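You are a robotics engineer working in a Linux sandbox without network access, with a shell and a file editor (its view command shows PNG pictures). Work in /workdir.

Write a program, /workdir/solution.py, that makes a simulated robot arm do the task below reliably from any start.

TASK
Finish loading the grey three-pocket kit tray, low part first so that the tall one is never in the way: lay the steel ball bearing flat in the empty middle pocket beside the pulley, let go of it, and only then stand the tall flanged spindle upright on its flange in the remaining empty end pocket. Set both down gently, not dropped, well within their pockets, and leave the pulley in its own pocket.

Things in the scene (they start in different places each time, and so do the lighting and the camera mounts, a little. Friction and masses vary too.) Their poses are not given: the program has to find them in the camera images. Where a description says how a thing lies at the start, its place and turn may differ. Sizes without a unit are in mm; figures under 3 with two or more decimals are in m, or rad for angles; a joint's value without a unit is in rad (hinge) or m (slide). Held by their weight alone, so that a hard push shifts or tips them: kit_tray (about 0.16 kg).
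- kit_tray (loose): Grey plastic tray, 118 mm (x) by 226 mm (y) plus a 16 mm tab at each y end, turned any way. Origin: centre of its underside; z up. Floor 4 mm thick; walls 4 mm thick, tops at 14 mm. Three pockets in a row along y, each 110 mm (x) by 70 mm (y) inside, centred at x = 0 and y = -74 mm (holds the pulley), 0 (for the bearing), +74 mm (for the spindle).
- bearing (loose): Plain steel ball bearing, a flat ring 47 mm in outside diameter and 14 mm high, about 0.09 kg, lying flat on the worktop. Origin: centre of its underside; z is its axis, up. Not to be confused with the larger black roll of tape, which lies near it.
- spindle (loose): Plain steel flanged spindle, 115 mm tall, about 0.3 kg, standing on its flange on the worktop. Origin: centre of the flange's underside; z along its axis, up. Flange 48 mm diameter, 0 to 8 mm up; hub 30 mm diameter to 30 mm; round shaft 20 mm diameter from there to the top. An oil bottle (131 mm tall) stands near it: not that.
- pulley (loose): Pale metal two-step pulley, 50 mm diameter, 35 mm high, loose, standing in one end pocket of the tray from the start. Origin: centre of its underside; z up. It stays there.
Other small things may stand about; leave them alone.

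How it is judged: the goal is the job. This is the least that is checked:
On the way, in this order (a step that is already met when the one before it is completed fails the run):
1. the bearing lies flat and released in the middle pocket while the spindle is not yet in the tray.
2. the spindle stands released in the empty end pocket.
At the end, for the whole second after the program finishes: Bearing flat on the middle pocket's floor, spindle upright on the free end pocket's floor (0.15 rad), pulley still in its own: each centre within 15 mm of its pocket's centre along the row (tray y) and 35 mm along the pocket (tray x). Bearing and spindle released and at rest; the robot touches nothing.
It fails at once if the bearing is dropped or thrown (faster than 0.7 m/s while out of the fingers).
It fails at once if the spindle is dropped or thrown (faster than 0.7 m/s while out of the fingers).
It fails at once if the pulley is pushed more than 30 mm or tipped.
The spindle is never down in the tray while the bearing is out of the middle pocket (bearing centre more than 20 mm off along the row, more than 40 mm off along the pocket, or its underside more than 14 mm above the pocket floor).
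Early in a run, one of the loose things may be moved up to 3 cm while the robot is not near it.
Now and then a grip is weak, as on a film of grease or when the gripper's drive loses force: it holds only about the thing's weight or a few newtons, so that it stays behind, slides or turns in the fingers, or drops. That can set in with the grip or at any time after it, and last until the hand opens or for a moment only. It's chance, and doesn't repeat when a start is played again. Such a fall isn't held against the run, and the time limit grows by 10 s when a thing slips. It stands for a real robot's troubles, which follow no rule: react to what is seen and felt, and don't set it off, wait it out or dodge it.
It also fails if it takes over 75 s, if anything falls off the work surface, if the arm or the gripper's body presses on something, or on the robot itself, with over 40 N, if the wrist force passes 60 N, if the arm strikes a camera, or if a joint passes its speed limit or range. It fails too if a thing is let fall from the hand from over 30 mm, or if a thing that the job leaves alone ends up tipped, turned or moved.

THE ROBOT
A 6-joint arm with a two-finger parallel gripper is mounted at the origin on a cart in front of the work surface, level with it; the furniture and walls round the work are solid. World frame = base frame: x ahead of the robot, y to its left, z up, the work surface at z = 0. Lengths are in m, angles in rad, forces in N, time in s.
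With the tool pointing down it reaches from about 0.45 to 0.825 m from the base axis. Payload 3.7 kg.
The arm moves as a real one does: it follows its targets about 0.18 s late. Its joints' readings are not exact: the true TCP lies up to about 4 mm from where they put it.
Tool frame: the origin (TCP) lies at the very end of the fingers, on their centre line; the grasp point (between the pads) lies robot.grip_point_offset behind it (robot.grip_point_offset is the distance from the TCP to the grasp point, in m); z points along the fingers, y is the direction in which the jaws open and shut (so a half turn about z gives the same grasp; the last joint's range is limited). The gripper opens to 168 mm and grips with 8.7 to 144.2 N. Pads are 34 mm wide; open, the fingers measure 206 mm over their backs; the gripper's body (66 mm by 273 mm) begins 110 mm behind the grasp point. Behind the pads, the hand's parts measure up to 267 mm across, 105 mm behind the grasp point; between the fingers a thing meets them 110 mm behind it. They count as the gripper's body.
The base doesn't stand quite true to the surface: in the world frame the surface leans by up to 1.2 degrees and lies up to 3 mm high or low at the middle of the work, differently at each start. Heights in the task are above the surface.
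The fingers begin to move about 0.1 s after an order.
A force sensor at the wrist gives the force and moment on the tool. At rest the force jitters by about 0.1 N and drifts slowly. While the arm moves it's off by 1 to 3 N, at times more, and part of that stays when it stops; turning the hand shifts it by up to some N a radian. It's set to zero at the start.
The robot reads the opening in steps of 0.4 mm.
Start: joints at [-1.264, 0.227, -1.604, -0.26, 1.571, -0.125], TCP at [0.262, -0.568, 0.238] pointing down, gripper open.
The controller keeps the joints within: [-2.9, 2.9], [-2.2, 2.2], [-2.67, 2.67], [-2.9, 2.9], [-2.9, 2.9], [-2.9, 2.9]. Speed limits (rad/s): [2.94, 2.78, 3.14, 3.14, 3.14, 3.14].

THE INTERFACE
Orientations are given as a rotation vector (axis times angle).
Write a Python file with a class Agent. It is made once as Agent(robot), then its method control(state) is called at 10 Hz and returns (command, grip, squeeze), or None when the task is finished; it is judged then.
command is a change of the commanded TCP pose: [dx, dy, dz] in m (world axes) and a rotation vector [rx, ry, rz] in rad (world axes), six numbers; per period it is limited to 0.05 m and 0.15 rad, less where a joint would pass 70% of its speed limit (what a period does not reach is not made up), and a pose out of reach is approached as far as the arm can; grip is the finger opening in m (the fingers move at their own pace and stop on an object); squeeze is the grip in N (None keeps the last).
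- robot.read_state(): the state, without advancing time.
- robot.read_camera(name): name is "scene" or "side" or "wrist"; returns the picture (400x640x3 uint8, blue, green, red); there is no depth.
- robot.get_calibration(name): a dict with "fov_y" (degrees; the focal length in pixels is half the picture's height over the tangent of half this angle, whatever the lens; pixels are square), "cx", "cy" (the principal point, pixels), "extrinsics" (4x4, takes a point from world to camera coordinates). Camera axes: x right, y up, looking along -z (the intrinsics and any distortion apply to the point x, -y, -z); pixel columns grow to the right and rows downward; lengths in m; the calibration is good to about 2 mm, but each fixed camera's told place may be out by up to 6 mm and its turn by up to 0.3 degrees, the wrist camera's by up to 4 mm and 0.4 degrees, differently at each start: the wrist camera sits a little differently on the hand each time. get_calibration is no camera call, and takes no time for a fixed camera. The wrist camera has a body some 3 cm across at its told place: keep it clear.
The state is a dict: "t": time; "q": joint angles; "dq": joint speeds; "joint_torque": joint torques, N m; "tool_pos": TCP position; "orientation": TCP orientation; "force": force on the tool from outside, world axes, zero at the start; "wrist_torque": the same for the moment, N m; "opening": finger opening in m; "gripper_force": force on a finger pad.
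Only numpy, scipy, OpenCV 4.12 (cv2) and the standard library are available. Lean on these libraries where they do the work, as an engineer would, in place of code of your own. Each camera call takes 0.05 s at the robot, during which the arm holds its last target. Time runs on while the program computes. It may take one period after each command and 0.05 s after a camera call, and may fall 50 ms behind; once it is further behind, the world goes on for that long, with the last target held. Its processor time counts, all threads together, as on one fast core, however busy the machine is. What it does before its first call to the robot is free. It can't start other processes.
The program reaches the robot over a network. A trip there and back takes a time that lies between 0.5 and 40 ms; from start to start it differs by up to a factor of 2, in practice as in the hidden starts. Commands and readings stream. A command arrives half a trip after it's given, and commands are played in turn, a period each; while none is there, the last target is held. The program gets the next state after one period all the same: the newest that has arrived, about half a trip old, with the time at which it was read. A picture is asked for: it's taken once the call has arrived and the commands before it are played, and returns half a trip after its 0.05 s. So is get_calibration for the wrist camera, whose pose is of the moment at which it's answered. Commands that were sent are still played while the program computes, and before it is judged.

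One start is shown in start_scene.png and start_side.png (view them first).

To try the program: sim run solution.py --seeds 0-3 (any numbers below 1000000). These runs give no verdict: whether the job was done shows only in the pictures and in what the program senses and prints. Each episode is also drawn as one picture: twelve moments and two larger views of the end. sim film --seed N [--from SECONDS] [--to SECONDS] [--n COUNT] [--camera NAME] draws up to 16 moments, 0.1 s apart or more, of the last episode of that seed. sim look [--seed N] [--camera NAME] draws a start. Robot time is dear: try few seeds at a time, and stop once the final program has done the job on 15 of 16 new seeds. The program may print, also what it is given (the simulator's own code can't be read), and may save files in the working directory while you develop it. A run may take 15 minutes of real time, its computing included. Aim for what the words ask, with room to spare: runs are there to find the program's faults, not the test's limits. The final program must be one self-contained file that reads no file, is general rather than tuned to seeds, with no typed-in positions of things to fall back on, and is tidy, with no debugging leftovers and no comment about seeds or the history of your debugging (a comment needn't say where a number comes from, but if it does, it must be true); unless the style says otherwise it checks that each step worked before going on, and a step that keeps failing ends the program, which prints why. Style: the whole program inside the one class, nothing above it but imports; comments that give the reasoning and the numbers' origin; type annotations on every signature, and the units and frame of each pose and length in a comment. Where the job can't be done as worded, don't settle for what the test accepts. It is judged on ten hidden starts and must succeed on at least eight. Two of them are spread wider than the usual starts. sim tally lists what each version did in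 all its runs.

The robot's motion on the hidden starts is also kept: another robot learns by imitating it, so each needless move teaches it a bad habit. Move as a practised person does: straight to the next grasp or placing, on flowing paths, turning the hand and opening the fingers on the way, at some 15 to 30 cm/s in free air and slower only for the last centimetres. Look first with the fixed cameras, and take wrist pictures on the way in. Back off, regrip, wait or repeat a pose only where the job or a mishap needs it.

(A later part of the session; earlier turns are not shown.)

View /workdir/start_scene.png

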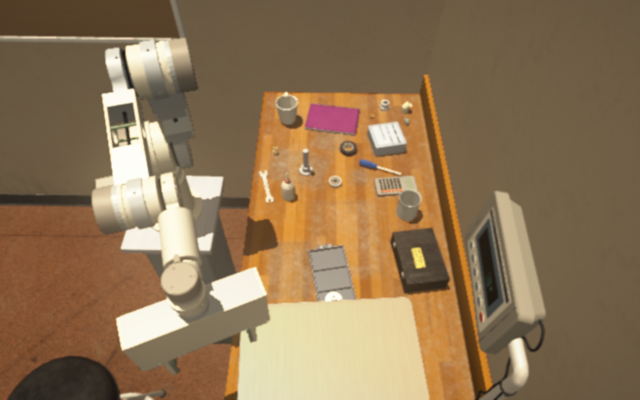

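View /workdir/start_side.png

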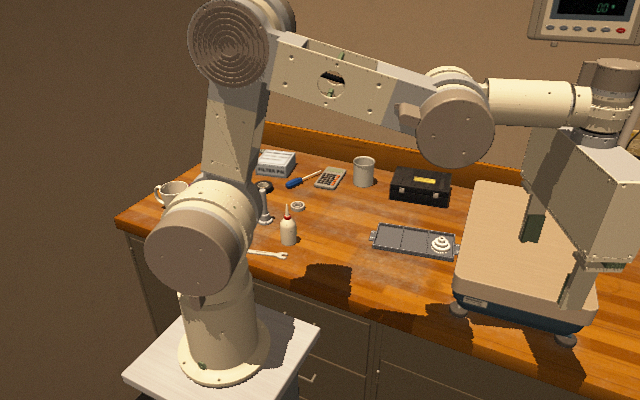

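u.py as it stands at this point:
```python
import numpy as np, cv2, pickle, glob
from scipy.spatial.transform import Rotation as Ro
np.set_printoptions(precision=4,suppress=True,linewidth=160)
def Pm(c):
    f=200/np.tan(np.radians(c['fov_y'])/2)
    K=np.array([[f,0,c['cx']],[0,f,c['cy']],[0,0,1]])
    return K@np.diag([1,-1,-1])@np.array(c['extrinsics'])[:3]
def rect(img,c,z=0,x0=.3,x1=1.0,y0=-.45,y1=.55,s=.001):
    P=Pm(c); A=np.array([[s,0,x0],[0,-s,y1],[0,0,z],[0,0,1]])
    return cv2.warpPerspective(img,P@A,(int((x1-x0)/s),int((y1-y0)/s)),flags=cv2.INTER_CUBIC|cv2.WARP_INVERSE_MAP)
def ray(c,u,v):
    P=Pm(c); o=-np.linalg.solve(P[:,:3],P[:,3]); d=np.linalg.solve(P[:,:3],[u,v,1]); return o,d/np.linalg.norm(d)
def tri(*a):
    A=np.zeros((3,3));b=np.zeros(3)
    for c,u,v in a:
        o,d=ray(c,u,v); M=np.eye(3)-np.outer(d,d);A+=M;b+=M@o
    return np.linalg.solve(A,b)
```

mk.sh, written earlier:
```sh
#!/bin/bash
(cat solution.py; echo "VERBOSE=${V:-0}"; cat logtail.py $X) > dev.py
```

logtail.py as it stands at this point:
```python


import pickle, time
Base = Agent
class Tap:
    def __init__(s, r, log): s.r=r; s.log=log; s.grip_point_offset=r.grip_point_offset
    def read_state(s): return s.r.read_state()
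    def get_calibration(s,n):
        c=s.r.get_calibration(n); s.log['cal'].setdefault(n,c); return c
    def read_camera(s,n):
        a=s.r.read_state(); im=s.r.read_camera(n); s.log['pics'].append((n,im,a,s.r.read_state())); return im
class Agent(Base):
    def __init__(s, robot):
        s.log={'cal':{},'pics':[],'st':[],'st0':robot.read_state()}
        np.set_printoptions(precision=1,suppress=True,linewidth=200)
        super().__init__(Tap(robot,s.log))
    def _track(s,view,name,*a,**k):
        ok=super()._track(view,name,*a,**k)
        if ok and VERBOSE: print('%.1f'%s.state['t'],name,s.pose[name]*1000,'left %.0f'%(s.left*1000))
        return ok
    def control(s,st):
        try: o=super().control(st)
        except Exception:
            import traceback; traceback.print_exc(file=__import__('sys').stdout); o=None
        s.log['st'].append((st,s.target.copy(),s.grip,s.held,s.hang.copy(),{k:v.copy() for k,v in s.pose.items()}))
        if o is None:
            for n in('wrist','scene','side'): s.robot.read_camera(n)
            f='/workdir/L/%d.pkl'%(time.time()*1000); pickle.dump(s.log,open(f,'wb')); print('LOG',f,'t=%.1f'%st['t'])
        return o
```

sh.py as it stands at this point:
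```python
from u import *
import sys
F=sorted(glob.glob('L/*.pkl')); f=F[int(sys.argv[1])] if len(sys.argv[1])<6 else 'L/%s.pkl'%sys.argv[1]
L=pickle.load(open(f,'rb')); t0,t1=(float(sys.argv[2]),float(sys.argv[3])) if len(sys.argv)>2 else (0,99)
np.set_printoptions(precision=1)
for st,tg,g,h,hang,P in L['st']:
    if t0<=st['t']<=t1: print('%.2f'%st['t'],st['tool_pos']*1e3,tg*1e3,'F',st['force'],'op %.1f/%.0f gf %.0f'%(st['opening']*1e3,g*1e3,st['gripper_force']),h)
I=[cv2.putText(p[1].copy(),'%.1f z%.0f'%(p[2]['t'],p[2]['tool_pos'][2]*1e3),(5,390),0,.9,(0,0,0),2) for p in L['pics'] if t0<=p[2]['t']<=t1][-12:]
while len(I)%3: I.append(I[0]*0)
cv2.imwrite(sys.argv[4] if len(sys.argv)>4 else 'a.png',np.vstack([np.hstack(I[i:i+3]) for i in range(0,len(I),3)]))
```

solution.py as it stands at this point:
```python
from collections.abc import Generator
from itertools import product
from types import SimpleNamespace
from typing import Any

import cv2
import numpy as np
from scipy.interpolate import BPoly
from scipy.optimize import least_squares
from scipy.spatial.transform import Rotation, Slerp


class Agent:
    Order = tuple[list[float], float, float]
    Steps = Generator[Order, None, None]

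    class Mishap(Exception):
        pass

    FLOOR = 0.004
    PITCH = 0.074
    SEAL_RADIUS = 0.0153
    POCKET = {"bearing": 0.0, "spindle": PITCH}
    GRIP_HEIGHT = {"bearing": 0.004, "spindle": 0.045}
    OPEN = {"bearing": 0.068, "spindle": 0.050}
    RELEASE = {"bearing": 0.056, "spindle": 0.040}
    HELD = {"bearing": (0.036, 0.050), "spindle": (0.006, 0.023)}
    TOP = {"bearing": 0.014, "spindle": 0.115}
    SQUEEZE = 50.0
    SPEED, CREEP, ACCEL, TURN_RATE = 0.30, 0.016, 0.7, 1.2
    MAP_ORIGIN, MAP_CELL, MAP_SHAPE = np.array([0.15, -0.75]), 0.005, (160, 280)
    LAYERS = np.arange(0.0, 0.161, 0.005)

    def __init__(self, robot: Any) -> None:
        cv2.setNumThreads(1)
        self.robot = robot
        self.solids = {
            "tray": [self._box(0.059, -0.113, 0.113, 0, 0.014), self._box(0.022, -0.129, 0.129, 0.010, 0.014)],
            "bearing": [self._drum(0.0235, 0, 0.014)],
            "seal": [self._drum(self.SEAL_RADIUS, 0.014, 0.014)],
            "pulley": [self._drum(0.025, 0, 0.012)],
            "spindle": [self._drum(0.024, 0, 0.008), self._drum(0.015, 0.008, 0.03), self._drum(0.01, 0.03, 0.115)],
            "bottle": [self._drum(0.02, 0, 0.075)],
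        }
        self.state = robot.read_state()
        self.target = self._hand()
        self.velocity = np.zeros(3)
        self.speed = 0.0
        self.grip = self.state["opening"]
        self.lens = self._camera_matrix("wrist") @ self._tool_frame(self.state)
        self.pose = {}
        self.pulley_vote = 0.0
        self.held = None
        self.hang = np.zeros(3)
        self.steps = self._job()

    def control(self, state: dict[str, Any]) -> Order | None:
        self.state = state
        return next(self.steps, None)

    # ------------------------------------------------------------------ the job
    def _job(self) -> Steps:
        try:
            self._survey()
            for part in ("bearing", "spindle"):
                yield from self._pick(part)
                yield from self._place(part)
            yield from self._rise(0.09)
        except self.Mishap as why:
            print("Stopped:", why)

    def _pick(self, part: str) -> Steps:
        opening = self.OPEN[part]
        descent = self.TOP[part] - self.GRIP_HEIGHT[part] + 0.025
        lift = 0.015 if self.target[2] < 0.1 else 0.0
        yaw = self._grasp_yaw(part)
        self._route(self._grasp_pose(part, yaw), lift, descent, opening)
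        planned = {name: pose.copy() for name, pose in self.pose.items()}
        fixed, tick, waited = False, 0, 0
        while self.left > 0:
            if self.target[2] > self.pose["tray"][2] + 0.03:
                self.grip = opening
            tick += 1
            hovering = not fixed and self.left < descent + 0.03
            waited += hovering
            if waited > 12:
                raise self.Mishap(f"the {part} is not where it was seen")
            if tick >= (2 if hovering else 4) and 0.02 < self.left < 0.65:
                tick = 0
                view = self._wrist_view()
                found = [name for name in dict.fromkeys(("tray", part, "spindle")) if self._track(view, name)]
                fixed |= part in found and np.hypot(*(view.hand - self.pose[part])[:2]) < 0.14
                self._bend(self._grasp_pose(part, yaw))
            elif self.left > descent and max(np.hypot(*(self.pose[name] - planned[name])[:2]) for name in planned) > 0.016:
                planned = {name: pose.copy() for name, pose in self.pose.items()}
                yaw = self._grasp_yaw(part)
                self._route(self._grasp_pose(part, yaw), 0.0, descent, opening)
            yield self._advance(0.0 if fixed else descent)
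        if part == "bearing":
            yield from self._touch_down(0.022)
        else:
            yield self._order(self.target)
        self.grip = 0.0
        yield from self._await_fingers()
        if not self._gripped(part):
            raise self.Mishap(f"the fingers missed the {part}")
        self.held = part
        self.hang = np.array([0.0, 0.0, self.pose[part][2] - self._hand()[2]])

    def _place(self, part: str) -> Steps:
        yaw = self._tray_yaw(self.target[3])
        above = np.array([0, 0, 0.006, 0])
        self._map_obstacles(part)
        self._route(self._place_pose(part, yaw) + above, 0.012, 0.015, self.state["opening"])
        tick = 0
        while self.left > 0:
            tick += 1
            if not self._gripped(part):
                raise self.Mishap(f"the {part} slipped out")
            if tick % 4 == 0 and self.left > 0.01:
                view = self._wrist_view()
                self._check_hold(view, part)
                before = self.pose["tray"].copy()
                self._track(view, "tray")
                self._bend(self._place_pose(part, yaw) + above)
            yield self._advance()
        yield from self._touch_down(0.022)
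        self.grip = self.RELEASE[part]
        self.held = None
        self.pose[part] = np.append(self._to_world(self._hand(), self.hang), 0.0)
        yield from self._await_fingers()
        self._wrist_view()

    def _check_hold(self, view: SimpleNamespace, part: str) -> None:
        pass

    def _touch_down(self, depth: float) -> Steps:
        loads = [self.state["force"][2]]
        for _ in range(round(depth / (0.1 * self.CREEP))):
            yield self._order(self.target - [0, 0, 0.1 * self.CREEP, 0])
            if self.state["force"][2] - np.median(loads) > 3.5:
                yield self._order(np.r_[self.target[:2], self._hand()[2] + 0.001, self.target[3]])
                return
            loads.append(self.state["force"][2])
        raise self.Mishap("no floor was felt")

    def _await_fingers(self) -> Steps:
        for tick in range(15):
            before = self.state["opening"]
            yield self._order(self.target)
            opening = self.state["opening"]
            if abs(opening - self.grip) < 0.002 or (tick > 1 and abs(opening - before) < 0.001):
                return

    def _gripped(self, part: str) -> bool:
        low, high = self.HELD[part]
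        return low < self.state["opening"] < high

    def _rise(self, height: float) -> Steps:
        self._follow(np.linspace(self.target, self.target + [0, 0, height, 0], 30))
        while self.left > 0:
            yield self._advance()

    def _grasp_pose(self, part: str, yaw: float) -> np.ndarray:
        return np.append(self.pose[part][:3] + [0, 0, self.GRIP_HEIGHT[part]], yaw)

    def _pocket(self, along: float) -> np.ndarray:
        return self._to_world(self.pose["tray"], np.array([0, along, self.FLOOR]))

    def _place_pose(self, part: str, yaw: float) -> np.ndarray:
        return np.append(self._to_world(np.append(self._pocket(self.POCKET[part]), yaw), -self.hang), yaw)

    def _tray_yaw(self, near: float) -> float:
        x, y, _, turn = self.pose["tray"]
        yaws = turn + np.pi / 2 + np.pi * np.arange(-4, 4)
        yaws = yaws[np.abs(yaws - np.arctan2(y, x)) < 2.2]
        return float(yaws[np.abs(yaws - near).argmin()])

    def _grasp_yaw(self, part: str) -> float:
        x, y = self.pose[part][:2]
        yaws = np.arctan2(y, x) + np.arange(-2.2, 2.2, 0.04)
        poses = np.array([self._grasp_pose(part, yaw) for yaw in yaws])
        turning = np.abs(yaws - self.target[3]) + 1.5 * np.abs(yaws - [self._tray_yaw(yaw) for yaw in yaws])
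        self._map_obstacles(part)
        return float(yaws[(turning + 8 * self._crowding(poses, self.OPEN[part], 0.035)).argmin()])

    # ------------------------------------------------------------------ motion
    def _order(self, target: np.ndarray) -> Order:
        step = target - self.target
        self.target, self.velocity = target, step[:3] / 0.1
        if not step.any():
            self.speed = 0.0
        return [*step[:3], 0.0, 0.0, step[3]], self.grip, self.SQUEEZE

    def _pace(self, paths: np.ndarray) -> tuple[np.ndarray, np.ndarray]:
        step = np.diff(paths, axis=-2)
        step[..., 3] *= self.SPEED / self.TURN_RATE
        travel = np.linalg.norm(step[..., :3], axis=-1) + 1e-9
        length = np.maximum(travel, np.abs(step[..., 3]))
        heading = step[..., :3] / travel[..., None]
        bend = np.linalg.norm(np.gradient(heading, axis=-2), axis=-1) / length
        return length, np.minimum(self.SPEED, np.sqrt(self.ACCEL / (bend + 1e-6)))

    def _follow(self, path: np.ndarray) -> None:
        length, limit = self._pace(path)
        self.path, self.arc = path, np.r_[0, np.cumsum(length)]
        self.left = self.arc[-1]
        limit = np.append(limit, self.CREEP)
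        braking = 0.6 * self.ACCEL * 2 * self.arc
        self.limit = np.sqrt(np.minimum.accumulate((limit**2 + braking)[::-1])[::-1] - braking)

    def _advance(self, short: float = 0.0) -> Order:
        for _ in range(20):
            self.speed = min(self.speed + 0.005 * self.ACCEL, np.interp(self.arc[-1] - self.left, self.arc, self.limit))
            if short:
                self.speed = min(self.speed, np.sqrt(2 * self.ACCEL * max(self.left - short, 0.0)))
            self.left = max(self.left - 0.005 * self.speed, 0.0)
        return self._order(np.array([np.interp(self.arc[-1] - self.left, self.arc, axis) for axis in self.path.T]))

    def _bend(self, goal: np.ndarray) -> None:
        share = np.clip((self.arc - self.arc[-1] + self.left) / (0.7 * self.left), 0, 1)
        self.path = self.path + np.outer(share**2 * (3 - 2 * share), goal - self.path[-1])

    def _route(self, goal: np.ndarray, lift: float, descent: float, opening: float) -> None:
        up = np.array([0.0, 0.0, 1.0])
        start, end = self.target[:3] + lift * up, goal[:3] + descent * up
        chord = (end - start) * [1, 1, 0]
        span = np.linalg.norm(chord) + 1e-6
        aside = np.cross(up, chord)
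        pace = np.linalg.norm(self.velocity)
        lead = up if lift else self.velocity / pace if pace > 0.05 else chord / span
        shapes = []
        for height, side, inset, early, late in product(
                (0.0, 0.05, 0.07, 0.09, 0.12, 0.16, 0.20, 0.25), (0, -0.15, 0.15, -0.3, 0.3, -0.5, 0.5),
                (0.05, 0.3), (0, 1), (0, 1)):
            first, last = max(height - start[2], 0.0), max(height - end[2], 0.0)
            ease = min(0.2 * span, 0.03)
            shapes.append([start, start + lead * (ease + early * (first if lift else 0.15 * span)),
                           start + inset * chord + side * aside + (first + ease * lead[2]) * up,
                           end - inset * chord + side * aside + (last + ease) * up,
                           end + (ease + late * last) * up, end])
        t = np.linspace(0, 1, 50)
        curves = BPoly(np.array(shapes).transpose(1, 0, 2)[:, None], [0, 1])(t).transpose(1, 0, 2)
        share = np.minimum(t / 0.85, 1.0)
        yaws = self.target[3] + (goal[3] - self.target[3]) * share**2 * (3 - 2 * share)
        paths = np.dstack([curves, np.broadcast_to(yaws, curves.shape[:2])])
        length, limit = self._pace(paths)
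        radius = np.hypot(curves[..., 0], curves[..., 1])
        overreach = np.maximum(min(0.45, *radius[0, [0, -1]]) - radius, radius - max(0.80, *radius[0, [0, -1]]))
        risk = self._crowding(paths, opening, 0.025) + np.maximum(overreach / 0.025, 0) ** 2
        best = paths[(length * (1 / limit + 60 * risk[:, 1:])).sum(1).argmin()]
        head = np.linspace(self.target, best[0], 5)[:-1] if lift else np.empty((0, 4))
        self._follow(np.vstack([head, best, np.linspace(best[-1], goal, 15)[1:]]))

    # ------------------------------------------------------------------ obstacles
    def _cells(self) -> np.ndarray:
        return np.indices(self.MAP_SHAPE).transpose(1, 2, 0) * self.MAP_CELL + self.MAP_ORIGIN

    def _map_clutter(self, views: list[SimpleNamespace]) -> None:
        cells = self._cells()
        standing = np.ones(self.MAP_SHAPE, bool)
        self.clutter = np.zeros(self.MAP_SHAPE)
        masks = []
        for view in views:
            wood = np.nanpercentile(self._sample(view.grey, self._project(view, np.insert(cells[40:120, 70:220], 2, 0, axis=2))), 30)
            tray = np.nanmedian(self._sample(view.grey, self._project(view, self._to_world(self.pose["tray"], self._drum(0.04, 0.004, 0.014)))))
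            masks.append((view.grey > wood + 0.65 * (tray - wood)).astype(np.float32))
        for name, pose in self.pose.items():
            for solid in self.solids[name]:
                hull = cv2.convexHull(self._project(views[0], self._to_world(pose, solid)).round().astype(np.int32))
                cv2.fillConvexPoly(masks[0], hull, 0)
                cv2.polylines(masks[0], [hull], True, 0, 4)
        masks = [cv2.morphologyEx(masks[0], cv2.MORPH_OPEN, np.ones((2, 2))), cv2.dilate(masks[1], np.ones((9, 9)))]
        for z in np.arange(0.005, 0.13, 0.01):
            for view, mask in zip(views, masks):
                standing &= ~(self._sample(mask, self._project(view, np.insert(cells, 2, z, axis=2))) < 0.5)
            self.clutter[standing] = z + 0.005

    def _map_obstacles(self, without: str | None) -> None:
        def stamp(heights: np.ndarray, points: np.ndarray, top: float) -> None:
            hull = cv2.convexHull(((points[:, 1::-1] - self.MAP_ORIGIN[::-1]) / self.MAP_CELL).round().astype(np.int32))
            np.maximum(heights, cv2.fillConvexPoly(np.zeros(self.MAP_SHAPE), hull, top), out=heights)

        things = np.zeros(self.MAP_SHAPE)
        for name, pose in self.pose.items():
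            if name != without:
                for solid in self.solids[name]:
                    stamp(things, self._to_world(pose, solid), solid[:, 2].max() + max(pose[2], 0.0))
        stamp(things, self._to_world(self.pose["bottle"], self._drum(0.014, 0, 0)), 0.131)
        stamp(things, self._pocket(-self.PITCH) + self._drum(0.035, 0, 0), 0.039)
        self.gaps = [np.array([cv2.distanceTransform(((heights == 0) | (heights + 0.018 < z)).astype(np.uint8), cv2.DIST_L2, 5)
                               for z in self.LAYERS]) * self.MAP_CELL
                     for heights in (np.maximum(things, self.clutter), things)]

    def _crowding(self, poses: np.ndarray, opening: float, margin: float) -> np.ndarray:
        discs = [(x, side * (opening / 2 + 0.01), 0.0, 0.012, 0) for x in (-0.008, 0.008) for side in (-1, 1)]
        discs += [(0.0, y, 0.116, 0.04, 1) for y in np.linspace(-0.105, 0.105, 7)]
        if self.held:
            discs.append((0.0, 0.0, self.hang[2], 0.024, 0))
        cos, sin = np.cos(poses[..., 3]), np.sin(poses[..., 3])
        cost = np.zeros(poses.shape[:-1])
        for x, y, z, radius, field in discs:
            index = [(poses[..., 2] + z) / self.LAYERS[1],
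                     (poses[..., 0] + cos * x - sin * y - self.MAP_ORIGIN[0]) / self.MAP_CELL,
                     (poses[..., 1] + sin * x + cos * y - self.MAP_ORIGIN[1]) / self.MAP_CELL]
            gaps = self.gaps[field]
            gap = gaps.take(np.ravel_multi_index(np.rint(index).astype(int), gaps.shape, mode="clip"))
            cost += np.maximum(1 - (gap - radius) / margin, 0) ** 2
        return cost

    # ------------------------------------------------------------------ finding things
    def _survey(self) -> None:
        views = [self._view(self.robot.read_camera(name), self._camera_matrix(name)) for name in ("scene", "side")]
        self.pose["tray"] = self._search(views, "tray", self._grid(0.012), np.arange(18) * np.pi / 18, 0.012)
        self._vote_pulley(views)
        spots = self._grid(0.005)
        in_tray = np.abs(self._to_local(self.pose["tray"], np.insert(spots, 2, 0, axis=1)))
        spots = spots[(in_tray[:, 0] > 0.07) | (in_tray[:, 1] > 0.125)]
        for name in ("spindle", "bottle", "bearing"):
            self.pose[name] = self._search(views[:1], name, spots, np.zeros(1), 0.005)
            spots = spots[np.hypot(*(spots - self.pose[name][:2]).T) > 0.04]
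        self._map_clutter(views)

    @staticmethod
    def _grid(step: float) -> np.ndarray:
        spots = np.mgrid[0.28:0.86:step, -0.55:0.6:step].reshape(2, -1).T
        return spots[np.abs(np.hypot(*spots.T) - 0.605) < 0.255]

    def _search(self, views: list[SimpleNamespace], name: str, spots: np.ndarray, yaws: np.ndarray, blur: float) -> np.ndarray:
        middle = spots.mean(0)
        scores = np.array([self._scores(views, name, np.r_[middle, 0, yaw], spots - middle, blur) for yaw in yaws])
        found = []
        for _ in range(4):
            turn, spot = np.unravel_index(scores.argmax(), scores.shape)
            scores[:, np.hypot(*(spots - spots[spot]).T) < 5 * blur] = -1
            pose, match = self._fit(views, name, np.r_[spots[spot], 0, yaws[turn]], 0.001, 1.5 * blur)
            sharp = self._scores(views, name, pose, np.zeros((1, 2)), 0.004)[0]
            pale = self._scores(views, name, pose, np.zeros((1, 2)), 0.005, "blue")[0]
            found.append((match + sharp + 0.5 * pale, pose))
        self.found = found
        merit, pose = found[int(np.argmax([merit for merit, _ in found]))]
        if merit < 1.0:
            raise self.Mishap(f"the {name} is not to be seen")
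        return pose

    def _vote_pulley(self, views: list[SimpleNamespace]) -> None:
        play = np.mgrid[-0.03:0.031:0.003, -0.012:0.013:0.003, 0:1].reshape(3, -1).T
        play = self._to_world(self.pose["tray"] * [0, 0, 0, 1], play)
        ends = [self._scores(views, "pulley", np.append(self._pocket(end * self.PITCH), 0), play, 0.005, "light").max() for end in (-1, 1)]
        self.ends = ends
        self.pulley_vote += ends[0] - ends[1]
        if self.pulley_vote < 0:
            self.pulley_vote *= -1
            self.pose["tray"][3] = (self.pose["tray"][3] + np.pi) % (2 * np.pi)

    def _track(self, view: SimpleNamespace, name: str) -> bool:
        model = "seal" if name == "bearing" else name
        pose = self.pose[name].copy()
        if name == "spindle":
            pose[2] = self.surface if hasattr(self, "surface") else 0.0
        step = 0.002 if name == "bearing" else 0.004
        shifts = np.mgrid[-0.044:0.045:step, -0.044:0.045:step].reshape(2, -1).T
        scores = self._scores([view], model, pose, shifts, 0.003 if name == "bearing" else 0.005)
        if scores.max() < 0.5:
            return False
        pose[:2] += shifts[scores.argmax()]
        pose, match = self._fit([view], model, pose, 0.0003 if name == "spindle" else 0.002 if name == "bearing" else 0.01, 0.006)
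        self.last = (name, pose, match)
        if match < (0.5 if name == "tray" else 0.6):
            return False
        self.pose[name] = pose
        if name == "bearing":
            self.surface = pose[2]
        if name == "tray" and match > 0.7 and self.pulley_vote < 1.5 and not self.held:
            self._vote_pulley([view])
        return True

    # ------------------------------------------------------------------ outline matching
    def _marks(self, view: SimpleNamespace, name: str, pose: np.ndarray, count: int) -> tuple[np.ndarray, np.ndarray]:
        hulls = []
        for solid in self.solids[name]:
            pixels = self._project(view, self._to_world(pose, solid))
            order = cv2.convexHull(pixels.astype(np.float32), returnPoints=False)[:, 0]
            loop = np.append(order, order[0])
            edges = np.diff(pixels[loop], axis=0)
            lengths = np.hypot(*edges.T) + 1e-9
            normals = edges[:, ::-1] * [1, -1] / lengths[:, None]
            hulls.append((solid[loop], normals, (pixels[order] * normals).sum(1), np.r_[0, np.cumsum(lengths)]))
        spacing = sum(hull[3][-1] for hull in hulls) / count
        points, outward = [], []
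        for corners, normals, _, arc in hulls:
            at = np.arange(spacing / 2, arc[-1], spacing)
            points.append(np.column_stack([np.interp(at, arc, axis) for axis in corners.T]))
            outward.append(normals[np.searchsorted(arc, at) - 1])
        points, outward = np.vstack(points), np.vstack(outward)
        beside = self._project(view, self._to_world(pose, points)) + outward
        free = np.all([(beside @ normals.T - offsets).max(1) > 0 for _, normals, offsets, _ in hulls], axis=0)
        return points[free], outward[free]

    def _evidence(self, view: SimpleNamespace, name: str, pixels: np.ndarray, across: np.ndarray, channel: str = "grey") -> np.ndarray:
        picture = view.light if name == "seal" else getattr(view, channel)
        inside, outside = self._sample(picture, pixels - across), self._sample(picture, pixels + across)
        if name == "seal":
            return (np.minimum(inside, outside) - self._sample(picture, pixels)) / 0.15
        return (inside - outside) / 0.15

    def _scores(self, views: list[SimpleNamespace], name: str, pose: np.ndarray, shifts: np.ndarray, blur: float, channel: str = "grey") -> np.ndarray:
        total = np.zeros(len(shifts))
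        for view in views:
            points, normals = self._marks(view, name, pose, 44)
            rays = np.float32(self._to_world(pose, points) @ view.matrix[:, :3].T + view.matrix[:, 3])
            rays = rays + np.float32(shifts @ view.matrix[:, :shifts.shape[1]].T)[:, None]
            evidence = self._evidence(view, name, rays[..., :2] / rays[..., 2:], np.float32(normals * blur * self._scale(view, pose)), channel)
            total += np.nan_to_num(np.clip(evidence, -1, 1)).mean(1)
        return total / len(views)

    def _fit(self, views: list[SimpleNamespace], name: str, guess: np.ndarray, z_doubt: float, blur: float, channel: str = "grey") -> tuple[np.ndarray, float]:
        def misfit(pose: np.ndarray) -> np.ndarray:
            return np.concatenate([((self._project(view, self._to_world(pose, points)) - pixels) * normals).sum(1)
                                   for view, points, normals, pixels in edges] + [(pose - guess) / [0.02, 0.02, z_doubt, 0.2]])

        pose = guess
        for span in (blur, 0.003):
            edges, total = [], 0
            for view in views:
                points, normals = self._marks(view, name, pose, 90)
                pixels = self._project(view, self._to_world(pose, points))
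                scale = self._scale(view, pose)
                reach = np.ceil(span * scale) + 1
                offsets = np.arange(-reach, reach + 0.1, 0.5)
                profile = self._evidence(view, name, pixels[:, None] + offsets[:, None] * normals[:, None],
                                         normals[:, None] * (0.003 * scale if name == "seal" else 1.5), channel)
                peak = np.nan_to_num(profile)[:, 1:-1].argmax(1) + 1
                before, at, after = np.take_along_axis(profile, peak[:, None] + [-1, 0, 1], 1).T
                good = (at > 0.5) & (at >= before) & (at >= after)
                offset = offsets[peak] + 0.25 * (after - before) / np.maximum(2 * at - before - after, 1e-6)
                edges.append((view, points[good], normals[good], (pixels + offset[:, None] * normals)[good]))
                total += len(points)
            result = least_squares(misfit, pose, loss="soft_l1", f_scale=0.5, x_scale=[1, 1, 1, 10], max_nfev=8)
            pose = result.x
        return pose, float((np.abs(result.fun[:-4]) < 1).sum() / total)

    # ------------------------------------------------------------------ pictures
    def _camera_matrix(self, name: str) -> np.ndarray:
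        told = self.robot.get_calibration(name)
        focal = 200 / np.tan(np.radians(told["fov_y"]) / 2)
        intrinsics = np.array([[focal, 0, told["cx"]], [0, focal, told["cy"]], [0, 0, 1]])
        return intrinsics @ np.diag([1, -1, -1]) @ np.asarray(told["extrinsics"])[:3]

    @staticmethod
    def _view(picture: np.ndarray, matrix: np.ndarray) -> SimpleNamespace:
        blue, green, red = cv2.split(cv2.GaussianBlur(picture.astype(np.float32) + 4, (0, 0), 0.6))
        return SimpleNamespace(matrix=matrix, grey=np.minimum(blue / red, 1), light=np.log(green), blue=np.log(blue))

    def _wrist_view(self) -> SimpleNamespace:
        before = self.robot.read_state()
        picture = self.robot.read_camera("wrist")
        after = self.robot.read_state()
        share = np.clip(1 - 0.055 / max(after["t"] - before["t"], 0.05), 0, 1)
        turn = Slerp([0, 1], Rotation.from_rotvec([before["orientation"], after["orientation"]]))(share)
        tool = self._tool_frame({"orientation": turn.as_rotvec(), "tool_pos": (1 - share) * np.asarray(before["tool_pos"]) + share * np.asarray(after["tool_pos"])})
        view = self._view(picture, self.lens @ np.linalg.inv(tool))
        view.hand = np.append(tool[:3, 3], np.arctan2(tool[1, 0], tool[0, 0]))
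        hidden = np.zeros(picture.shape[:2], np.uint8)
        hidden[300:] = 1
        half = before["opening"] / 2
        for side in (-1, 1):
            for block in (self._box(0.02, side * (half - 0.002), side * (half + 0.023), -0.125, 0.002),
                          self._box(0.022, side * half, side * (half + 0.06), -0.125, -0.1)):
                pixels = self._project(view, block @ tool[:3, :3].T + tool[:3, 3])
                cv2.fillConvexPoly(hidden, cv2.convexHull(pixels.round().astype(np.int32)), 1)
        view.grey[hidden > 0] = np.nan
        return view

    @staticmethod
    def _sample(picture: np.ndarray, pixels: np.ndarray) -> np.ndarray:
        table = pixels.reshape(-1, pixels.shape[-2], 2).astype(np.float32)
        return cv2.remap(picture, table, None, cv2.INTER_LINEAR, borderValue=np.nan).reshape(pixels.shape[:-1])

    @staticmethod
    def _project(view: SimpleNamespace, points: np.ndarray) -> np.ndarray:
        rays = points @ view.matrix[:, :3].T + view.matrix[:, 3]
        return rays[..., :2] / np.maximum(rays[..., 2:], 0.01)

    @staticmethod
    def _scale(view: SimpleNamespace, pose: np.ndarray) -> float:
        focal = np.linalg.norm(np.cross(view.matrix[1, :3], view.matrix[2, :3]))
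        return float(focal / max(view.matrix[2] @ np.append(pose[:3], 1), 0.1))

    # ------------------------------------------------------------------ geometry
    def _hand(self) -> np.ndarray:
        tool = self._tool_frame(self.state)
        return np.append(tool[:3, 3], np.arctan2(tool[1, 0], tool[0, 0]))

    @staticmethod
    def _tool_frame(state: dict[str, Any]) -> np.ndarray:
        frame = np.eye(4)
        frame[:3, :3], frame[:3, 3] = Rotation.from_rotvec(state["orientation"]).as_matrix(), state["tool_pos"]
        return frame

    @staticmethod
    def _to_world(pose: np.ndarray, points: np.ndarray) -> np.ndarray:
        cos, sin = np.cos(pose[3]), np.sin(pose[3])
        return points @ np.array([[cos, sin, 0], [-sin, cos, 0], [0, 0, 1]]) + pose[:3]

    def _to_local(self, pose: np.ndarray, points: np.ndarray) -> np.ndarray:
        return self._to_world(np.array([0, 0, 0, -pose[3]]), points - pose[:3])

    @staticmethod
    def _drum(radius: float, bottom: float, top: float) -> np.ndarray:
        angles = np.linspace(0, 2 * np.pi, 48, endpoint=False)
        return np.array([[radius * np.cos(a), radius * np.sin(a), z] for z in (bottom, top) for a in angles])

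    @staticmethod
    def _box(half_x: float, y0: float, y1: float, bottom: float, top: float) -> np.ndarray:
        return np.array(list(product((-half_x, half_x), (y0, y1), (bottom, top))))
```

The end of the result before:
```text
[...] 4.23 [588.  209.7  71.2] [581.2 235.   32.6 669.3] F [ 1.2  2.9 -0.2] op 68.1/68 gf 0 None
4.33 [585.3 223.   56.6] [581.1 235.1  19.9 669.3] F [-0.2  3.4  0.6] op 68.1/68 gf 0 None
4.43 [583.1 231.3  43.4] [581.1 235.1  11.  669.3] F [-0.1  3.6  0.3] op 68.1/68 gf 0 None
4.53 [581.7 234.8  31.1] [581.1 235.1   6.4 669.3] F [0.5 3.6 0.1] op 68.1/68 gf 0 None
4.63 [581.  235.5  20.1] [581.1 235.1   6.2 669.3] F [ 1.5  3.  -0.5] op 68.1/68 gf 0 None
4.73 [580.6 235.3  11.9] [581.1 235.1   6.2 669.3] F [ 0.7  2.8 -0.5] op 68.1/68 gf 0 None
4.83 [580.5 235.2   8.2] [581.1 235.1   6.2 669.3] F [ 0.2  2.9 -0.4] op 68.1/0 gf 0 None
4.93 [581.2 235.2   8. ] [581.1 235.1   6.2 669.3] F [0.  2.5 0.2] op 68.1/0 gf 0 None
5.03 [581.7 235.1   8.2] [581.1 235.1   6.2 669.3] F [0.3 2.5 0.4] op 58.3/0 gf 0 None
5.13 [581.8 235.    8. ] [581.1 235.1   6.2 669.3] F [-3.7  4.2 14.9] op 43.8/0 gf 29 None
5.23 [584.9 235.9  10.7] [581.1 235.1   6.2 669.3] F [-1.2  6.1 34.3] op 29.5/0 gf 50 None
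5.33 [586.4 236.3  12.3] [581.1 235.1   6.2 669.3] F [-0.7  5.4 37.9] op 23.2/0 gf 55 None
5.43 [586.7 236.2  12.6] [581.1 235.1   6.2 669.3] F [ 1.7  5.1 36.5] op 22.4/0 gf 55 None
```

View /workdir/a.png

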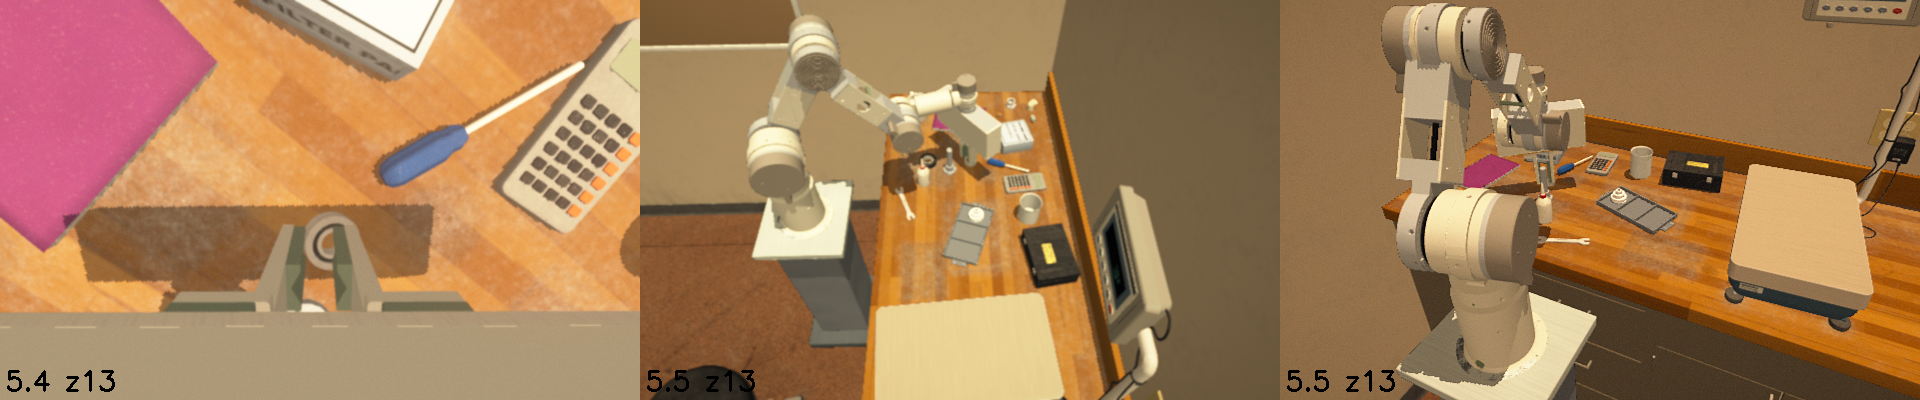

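```bash
cd /workdir; python3 - <<'E'
s=open('logtail.py').read()
s=s.replace("class Tap:","""class Sink:
    def __init__(s,f,k): s.f=f; s.k=k
    def append(s,x): pickle.dump((s.k,x),s.f); s.f.flush()
class Tap:""")
s=s.replace("s.log['cal'].setdefault(n,c)","s.log['cal'].append((n,c))")
s=s.replace("s.log={'cal':{},'pics':[],'st':[],'st0':robot.read_state()}","name='/workdir/L/%d.pkl'%(time.time()*1000); f=open(name,'wb'); print('LOG',name[11:-4]); s.log={k:Sink(f,k) for k in('cal','pics','st','st0')}; s.log['st0'].append(robot.read_state())")
s=s.replace("f='/workdir/L/%d.pkl'%(time.time()*1000); pickle.dump(s.log,open(f,'wb')); print('LOG',f,'t=%.1f'%st['t'])","print('END t=%.1f'%st['t'])")
open('logtail.py','w').write(s)
s=open('sh.py').read().replace("pickle.load(open(f,'rb'))","load(f)");open('sh.py','w').write(s)
open('u.py','a').write('''
def load(f):
    L={k:[] for k in('cal','pics','st','st0')}; h=open(f,'rb')
    while True:
        try: k,x=pickle.load(h)
        except Exception: break
        L[k].append(x)
    L['cal']=dict(L['cal'][::-1]); L['st0']=L['st0'][0]; return L
''')
E
rm L/*; ./mk.sh; sim run dev.py --seeds 1; python3 sh.py -1 3.7 99 a.png; sim film --seed 1 --from 4.6 --to 5.5 --n 6 --camera wrist
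```

```text
seed 1: stopped at 5.52 s: the force at the wrist passed 60 N (5.52 s, 0.45 s of it while the program computed)
  peaks (forces smoothed over 0.04 s; joint_speed as a share of its limit): {'wrist_N': 60.91, 'joint_speed': 0.25}
  printed:
    LOG 1799223715356
seed 1 drawn, picture: /workdir/pics/film_33_1.png
1 run
3.77 [544.1 150.9 171.2] [567.8 210.5 123.  669.3] F [0.7 3.5 0.5] op 68.1/68 gf 0 None
3.93 [554.9 183.5 148.4] [574.2 224.4  99.  669.3] F [-2.1  3.5 -3.7] op 68.1/68 gf 0 None
4.03 [563.  199.  136.4] [577.9 232.3  74.3 669.3] F [-0.   4.3  1.2] op 68.1/68 gf 0 None
4.13 [570.5 214.2 117.7] [579.2 235.1  52.3 669.3] F [1.1 4.2 1.9] op 68.1/68 gf 0 None
4.23 [574.6 225.6  92.9] [575.9 226.4  34.4 669.3] F [ 1.3  3.3 -1. ] op 68.1/68 gf 0 None
4.38 [576.3 232.9  60. ] [573.1 219.1  20.7 669.3] F [ 0.5  5.1 -0.9] op 68.1/68 gf 0 None
4.48 [576.5 231.1  46.2] [573.1 219.   11.1 669.3] F [0.7 4.1 0.6] op 68.1/68 gf 0 None
4.58 [574.7 225.5  32.6] [573.1 219.    5.8 669.3] F [0.2 1.5 0.5] op 68.1/68 gf 0 None
4.68 [573.4 221.4  20.8] [573.1 219.    4.9 669.3] F [ 0.4  1.4 -1.2] op 68.1/68 gf 0 None
4.78 [572.8 220.   12.2] [573.1 219.    3.3 669.3] F [ 0.2  2.2 -1.1] op 68.1/68 gf 0 None
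4.88 [572.7 219.6   7.7] [573.1 219.    1.7 669.3] F [ 0.2  2.3 -0.5] op 68.1/68 gf 0 None
4.98 [573.4 219.4   6.2] [573.1 219.    0.1 669.3] F [-0.2  1.9  0.5] op 68.1/68 gf 0 None
5.08 [573.8 219.2   4.8] [573.1 219.   -1.5 669.3] F [-0.1  3.2  0.3] op 68.1/68 gf 0 None
5.18 [573.7 219.    2.8] [573.1 219.   -3.1 669.3] F [0.1 3.  0.8] op 68.1/68 gf 0 None
5.28 [573.4 218.8   0.6] [573.1 219.   -4.7 669.3] F [ 0.   2.8 -0.3] op 68.1/68 gf 0 None
5.38 [573.3 218.7  -1.3] [573.1 219.   -6.3 669.3] F [-0.   2.5 -0.1] op 68.1/68 gf 0 None
5.48 [573.6 218.8  -2.4] [573.1 219.   -1.4 669.3] F [-33.2 -10.1  54.9] op 68.1/68 gf 27 None
picture: /workdir/pics/part_0_1.png
```

```bash
cd /workdir; cat > t4.py <<'E'
from u import *
from solution import Agent
from scipy.optimize import least_squares
class R:
    def __init__(s,D): s.D=D
    def read_state(s): return s.D['st']
    def get_calibration(s,n): return s.D[n][1]
def fingers(A,o,fx=.017,px=.0145,pz=0.0):
    S=[]
    for s in(-1,1):
        S+=[A._box(fx,s*(o/2+.009),s*(o/2+.019),0,.095)]
        for e in(-1,1):
            S+=[np.array([[e*x,s*(o/2+y),z] for x,y in((0,.005),(px-.003,0),(px,0),(px,.009),(0,.009)) for z in(pz,.06)])]
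    return S
if __name__=='__main__':
  tiles=[]
  for f in sorted(glob.glob('d/sv*')):
    D=pickle.load(open(f,'rb'));A=Agent(R(D)); P=A.lens@np.diag([1,-1,-1,1]); o=''
    for k in(3,5,6,8):
        im,c,s,t0,t1,t2=D['w'][k]; v=A._view(im,P); v.grey[296:]=np.nan
        A.solids['f']=fingers(A,t0['opening'])
        p,q=A._fit([v],'f',np.zeros(4),.01,.006); o+='%s %.2f '%((p*1e3).round(1),q)
        if k in(3,8) and len(tiles)<6:
            z=cv2.resize(im[210:320,130:510],None,fx=5,fy=5,interpolation=cv2.INTER_CUBIC)
            for u in A._project(v,A._to_world(p,A._marks(v,'f',p,300)[0])): cv2.circle(z,tuple(((u-[130,210])*5+2).round().astype(int)),2,(255,0,0),-1)
            tiles.append(z)
    print(o)
  cv2.imwrite('a.png',np.vstack(tiles[:3]))
E
python3 t4.py
```

View /workdir/a.png

```text
[-0.4 -1.7  4.   1.3] 0.45 [-0.5 -1.9  2.7 -1.5] 0.33 [-0.2 -1.8  4.   5.1] 0.37 [-0.1 -1.8  4.3  6.1] 0.39 
[-2.   1.2  3.7  4.1] 0.38 [-2.4  0.5 -0.8 -6.9] 0.31 [-2.   0.8  1.5 -0.1] 0.45 [-2.   0.9  2.3  4. ] 0.42 
[-3.7 -2.7  2.  -1.6] 0.32 [-3.  -2.3  3.1  0.7] 0.41 [-2.9 -2.5  2.7  0.2] 0.37 [-3.4 -2.5 -0.1  4. ] 0.39 
[-2.9  0.8  0.3  3.8] 0.43 [-2.8  0.7 -1.7  0.7] 0.39 [-2.8  0.7 -1.1  3.3] 0.47 [-2.7  0.7 -0.6  7.2] 0.35 
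[-3.6 -2.4  4.3  8.9] 0.30 [-2.4 -1.2 -9.1 79.1] 0.22 [-3.9 -2.9  0.7  8.5] 0.33 [-3.4 -3.2  0.4 -0.9] 0.35 
[-2.2 -2.5  2.8  0.8] 0.40 [ -2.1  -3.1   0.3 -14.6] 0.36 [-2.3 -2.5  1.2  3.5] 0.45 [-1.9 -2.3  2.1  9.5] 0.39 
[-0.4 -1.9  3.7 -0.3] 0.43 [-0.4 -1.6  2.3 13. ] 0.27 [-0.8 -2.   2.6  0.7] 0.45 [-0.1 -1.9  4.2  0.9] 0.39 
[-1.9  1.2  2.2  4.8] 0.38 [-1.4  1.1  2.6  8.5] 0.31 [-1.5  0.9  1.7  6.4] 0.47 [-1.3  1.   1.9  3.4] 0.40 
[-2.2 -2.  -0.2  0.2] 0.38 [-2.3 -1.8 -0.3 -0.8] 0.47 [-2.3 -1.6  0.8 10.8] 0.45 [-2.3 -1.6  0.8  8.5] 0.43
```

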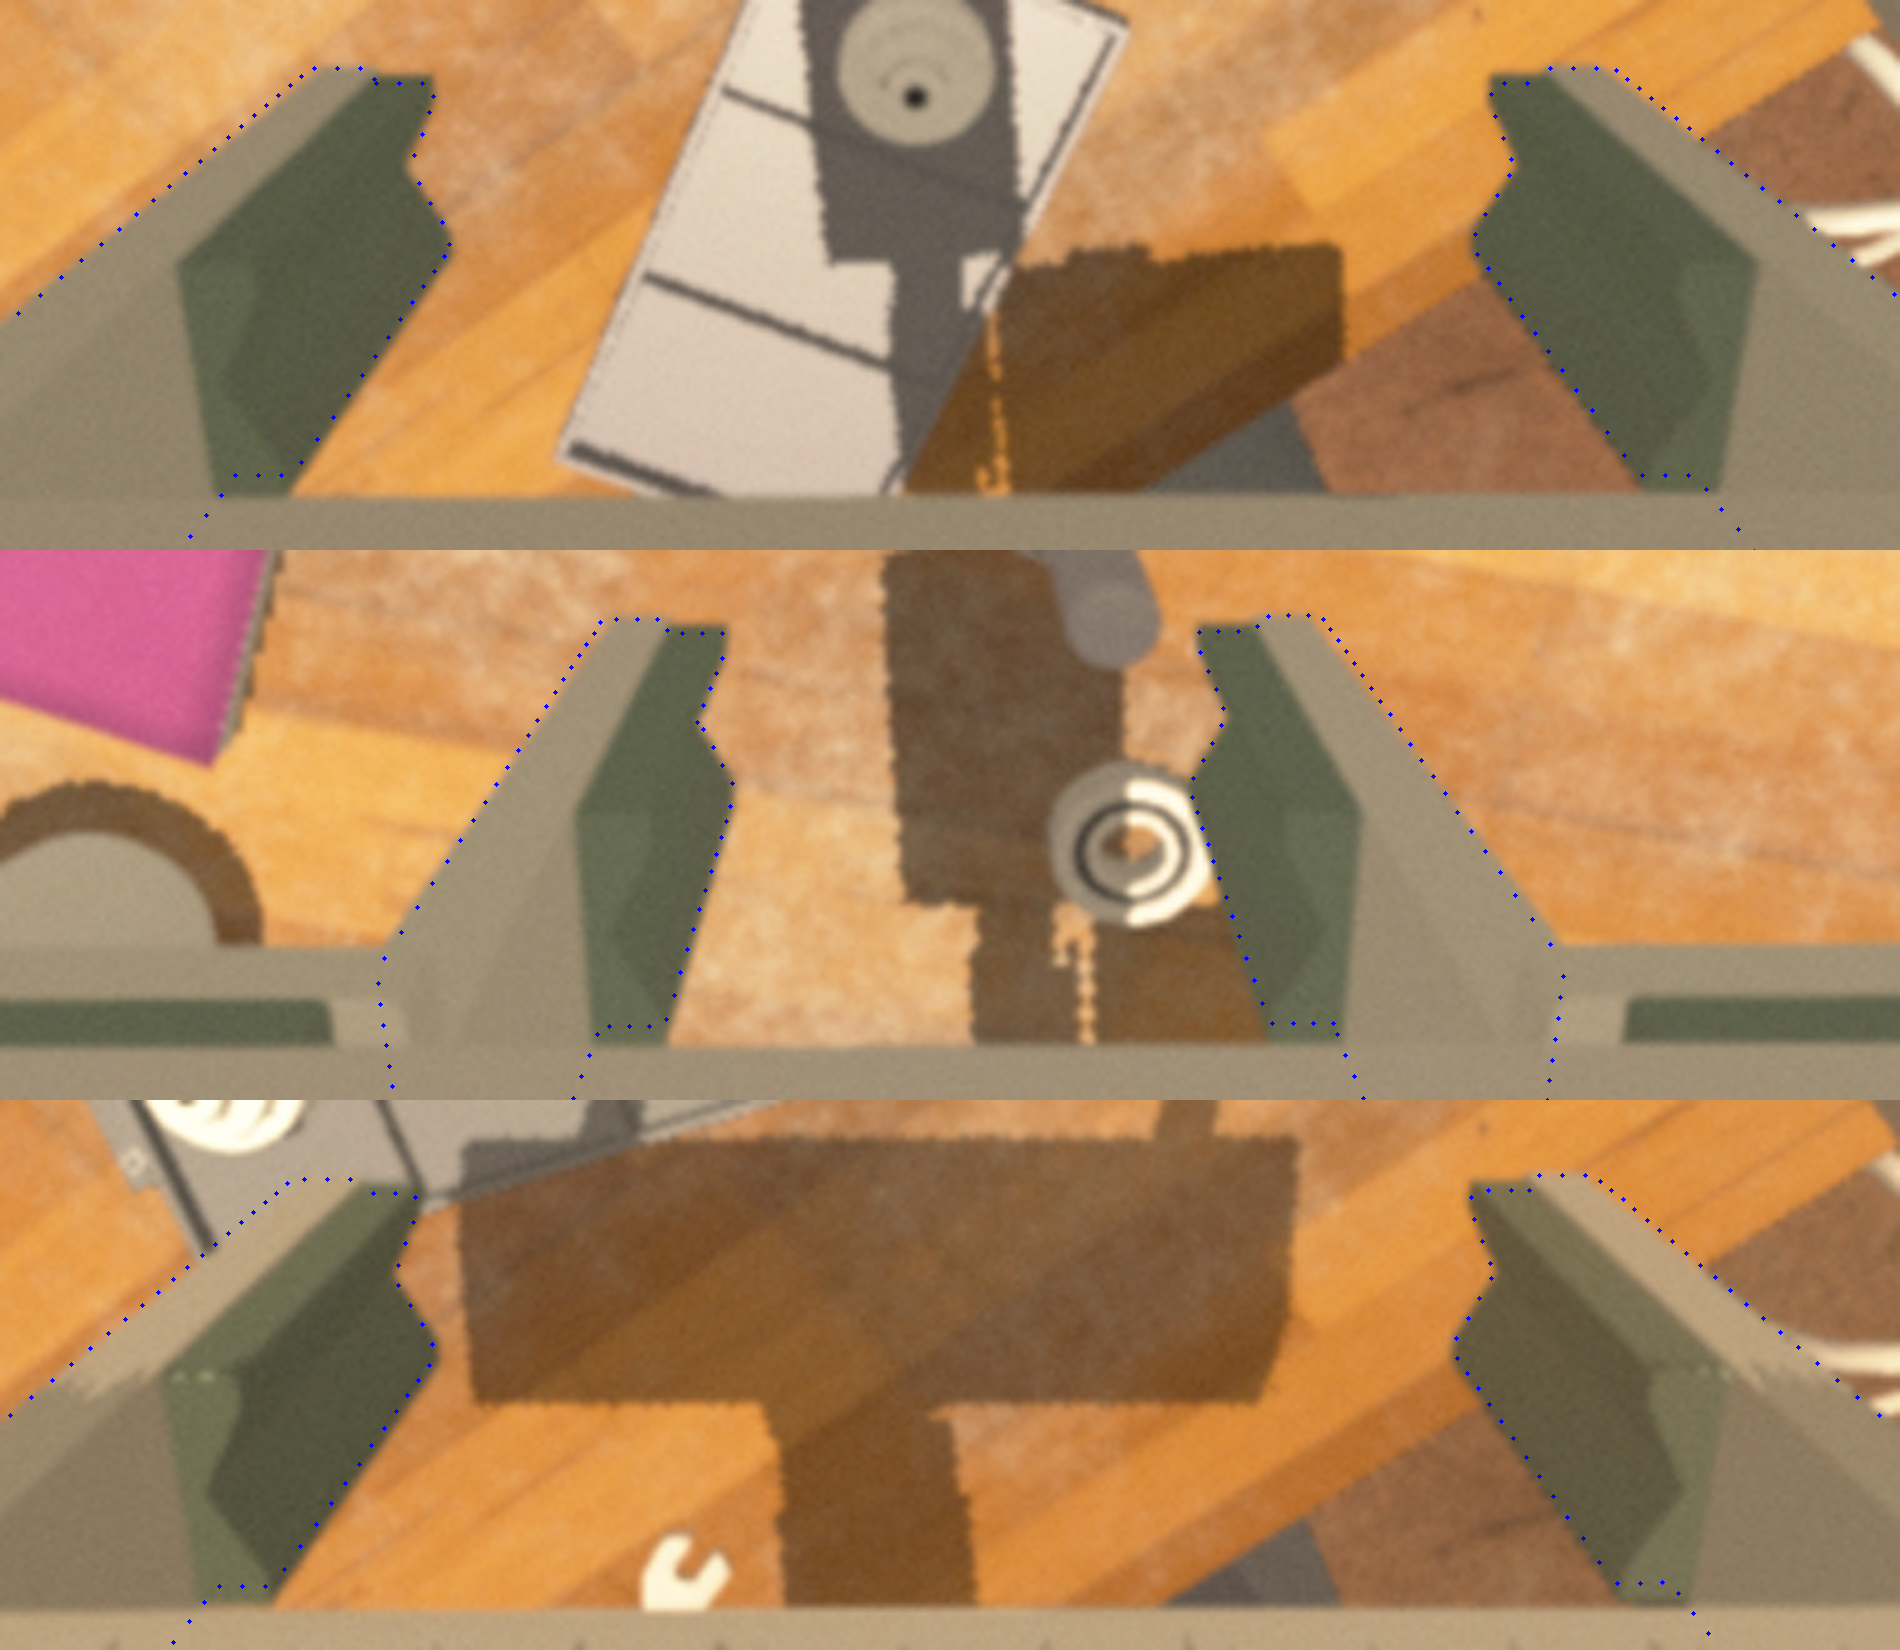

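```bash
cd /workdir; python3 - <<'E'
s=open('solution.py').read()
s=s.replace('''        return (inside - outside) / 0.15
''','''        if channel == "colour":
            return np.linalg.norm(inside - outside, axis=-1) / 30
        return (inside - outside) / 0.15
''')
s=s.replace('''        blue, green, red = cv2.split(cv2.GaussianBlur(picture.astype(np.float32) + 4, (0, 0), 0.6))
        return SimpleNamespace(matrix=matrix,''','''        colour = cv2.GaussianBlur(picture.astype(np.float32) + 4, (0, 0), 0.6)
        blue, green, red = cv2.split(colour)
        return SimpleNamespace(matrix=matrix, colour=colour,''')
s=s.replace("borderValue=np.nan).reshape(pixels.shape[:-1])","borderValue=(np.nan,) * 3).reshape(pixels.shape[:-1] + picture.shape[2:])")
s=s.replace("        return pose, float((np.abs(result","        self.edges = edges\n        return pose, float((np.abs(result")
s=s.replace("points, normals = self._marks(view, name, pose, 90)","points, normals = self._marks(view, name, pose, 200 if name == 'f' else 90)")
open('solution.py','w').write(s)
E
cat > t5.py <<'E'
from t4 import *
def fingers(A,o,g):
    fx,px,land,v,th,gap=g
    S=[]
    for s in(-1,1):
        S+=[A._box(fx,s*(o/2+gap+.009),s*(o/2+th),0,.095)]
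        for e in(-1,1):
            S+=[np.array([[e*x,s*(o/2+gap+y),z] for x,y in((0,v),(land,0),(px,0),(px,.009),(0,.009)) for z in(0,.07)])]
    return S
g=np.array([.017,.016,.0125,.005,.0185,0.])
G=np.mgrid[-.006:.0061:.001,-.006:.0061:.001,-.006:.0061:.002].reshape(3,-1).T
def cal(A,v,o,g):
    A.solids['f']=fingers(A,o,g)
    sh=G[A._scores([v],'f',np.zeros(4),G,.0012,'colour').argmax()]
    return A._fit([v],'f',np.r_[sh,0],.01,.003,'colour')
frames=[]
for f in sorted(glob.glob('d/sv*')):
    D=pickle.load(open(f,'rb'));A=Agent(R(D)); P=A.lens@np.diag([1,-1,-1,1]); fr=[]
    for im,o in [(D['wrist'][0],D['st']['opening'])]+[(D['w'][k][0],D['w'][k][3]['opening']) for k in(2,3,6,8)]:
        v=A._view(im,P); v.colour[294:]=np.nan; fr.append((v,o))
    frames.append(fr)
for it in range(3):
    E=[];X=[]
    for fr in frames:
        e=[];o='';x=[]
        for v,op in fr:
            p,q=cal(A,v,op,g); o+='%s %.2f '%((p*1e3).round(1),q); e.append((v,op,A.edges[0][3],A.edges[0][2]));x.append(p)
        E.append(e);X.append(np.median(x,0))
        if it==2: print(o)
    print('g',g*1e3,'mean',np.mean(X,0)*1e3)
    def res(gg,i,p):
        r=[]
        for v,op,px,n in E[i]:
            S=fingers(A,op,gg); d=[]
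            for s in S:
                h=cv2.convexHull(A._project(v,A._to_world(p,s)).astype(np.float32))[:,0]
                h=A._project(v,A._to_world(p,s))[cv2.convexHull(A._project(v,A._to_world(p,s)).astype(np.float32),returnPoints=False)[:,0]]
                ed=np.roll(h,-1,0)-h; nn=ed[:,::-1]*[1,-1]/(np.hypot(*ed.T)[:,None]+1e-9)
                d.append((px@nn.T-(h*nn).sum(1)).max(1))
            r.append(np.min(d,0))
        return np.concatenate(r)
    def F(z): return np.concatenate([res(np.r_[.017,z[:5]/1e3],i,z[5+4*i:9+4*i]/1e3) for i in range(len(E))])
    r=least_squares(F,np.r_[g[1:],np.ravel(X)]*1e3,loss='cauchy',f_scale=.4,max_nfev=10); g[1:]=r.x[:5]/1e3; print(g*1e3,np.median(abs(r.fun)))
E
time python3 t5.py
```

```text
g [17.  16.  12.5  5.  18.5  0. ] mean [-1.738  -1.1149  1.8894  3.4199]
[17.     15.8452 11.3058  6.1333 18.8005 -0.3766] 0.3484866705877039
g [17.     15.8452 11.3058  6.1333 18.8005 -0.3766] mean [-1.7811 -1.1377  2.1774  3.5136]
[17.     15.8736 11.3104  6.076  18.7441 -0.3838] 0.3300973161106242
[ 0.  -1.4  4.3  5.5] 0.44 [ 0.2 -1.6  4.1  5.5] 0.45 [-0.1 -1.7  4.1  2.6] 0.46 [ 0.1 -1.8  4.4  3.3] 0.43 [ 0.1 -1.7  4.4  4.6] 0.44 
[-1.7  1.2  3.   6.5] 0.45 [-1.6  1.1  2.6  5. ] 0.38 [-1.8  0.9  2.9  0.7] 0.44 [-1.7  0.8  3.1  2.2] 0.45 [-1.8  0.8  3.   3.4] 0.44 
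[-3.1 -2.5  2.1 -1.6] 0.48 [-2.9 -2.6  2.1 -1.6] 0.43 [-2.9 -2.6  2.1 -5. ] 0.41 [-2.8 -2.5  2.3 -0.5] 0.42 [-3.  -2.5  1.7 -1.5] 0.43 
[-2.5  1.2  0.2  7.5] 0.46 [-2.2  1.1  0.2  8.1] 0.46 [-2.6  1.   0.3  3.8] 0.44 [-2.5  0.8  0.5  4.7] 0.49 [-2.5  0.9  0.4  4.3] 0.37 
[-3.4 -3.4  0.7  1.3] 0.46 [-3.4 -3.7  0.3 -1.1] 0.35 [-3.2 -3.6  1.3 -2.4] 0.44 [-3.1 -3.4  1.3 -4.4] 0.39 [-3.2 -3.3  1.2 -5.3] 0.45 
[-1.7 -2.2  2.4  5.8] 0.47 [-1.5 -2.   2.3  8.8] 0.39 [-1.8 -2.4  3.   2.3] 0.48 [-1.6 -2.5  3.1  5.2] 0.46 [-1.7 -2.4  2.6  5.4] 0.39 
[-0.1 -1.6  3.6  7.2] 0.42 [-0.1 -1.7  3.6  5.7] 0.42 [-0.1 -1.8  4.1  2.3] 0.35 [ 0.1 -1.7  5.   5.5] 0.39 [ 0.4 -1.6  5.7  4.8] 0.34 
[-1.6  1.2  2.8  7.9] 0.47 [-1.3  1.1  2.5 10.5] 0.50 [-1.6  1.1  2.4  7.2] 0.43 [-1.6  1.   2.8  9.4] 0.47 [-1.6  0.8  1.8 -0.8] 0.37 
[-2.  -1.1  0.   7.6] 0.47 [-2.1 -1.3  0.   5.4] 0.38 [-2.  -1.6  0.4  3.2] 0.49 [-2.  -1.6  0.6  3.6] 0.48 [-2.1 -1.6  0.5  3.4] 0.47 
g [17.     15.8736 11.3104  6.076  18.7441 -0.3838] mean [-1.7316 -1.1363  2.2735  3.4721]
[17.     15.8713 11.297   6.0819 18.7158 -0.3999] 0.3274961221622448

real	0m44.012s
user	0m51.909s
sys	0m0.341s
```

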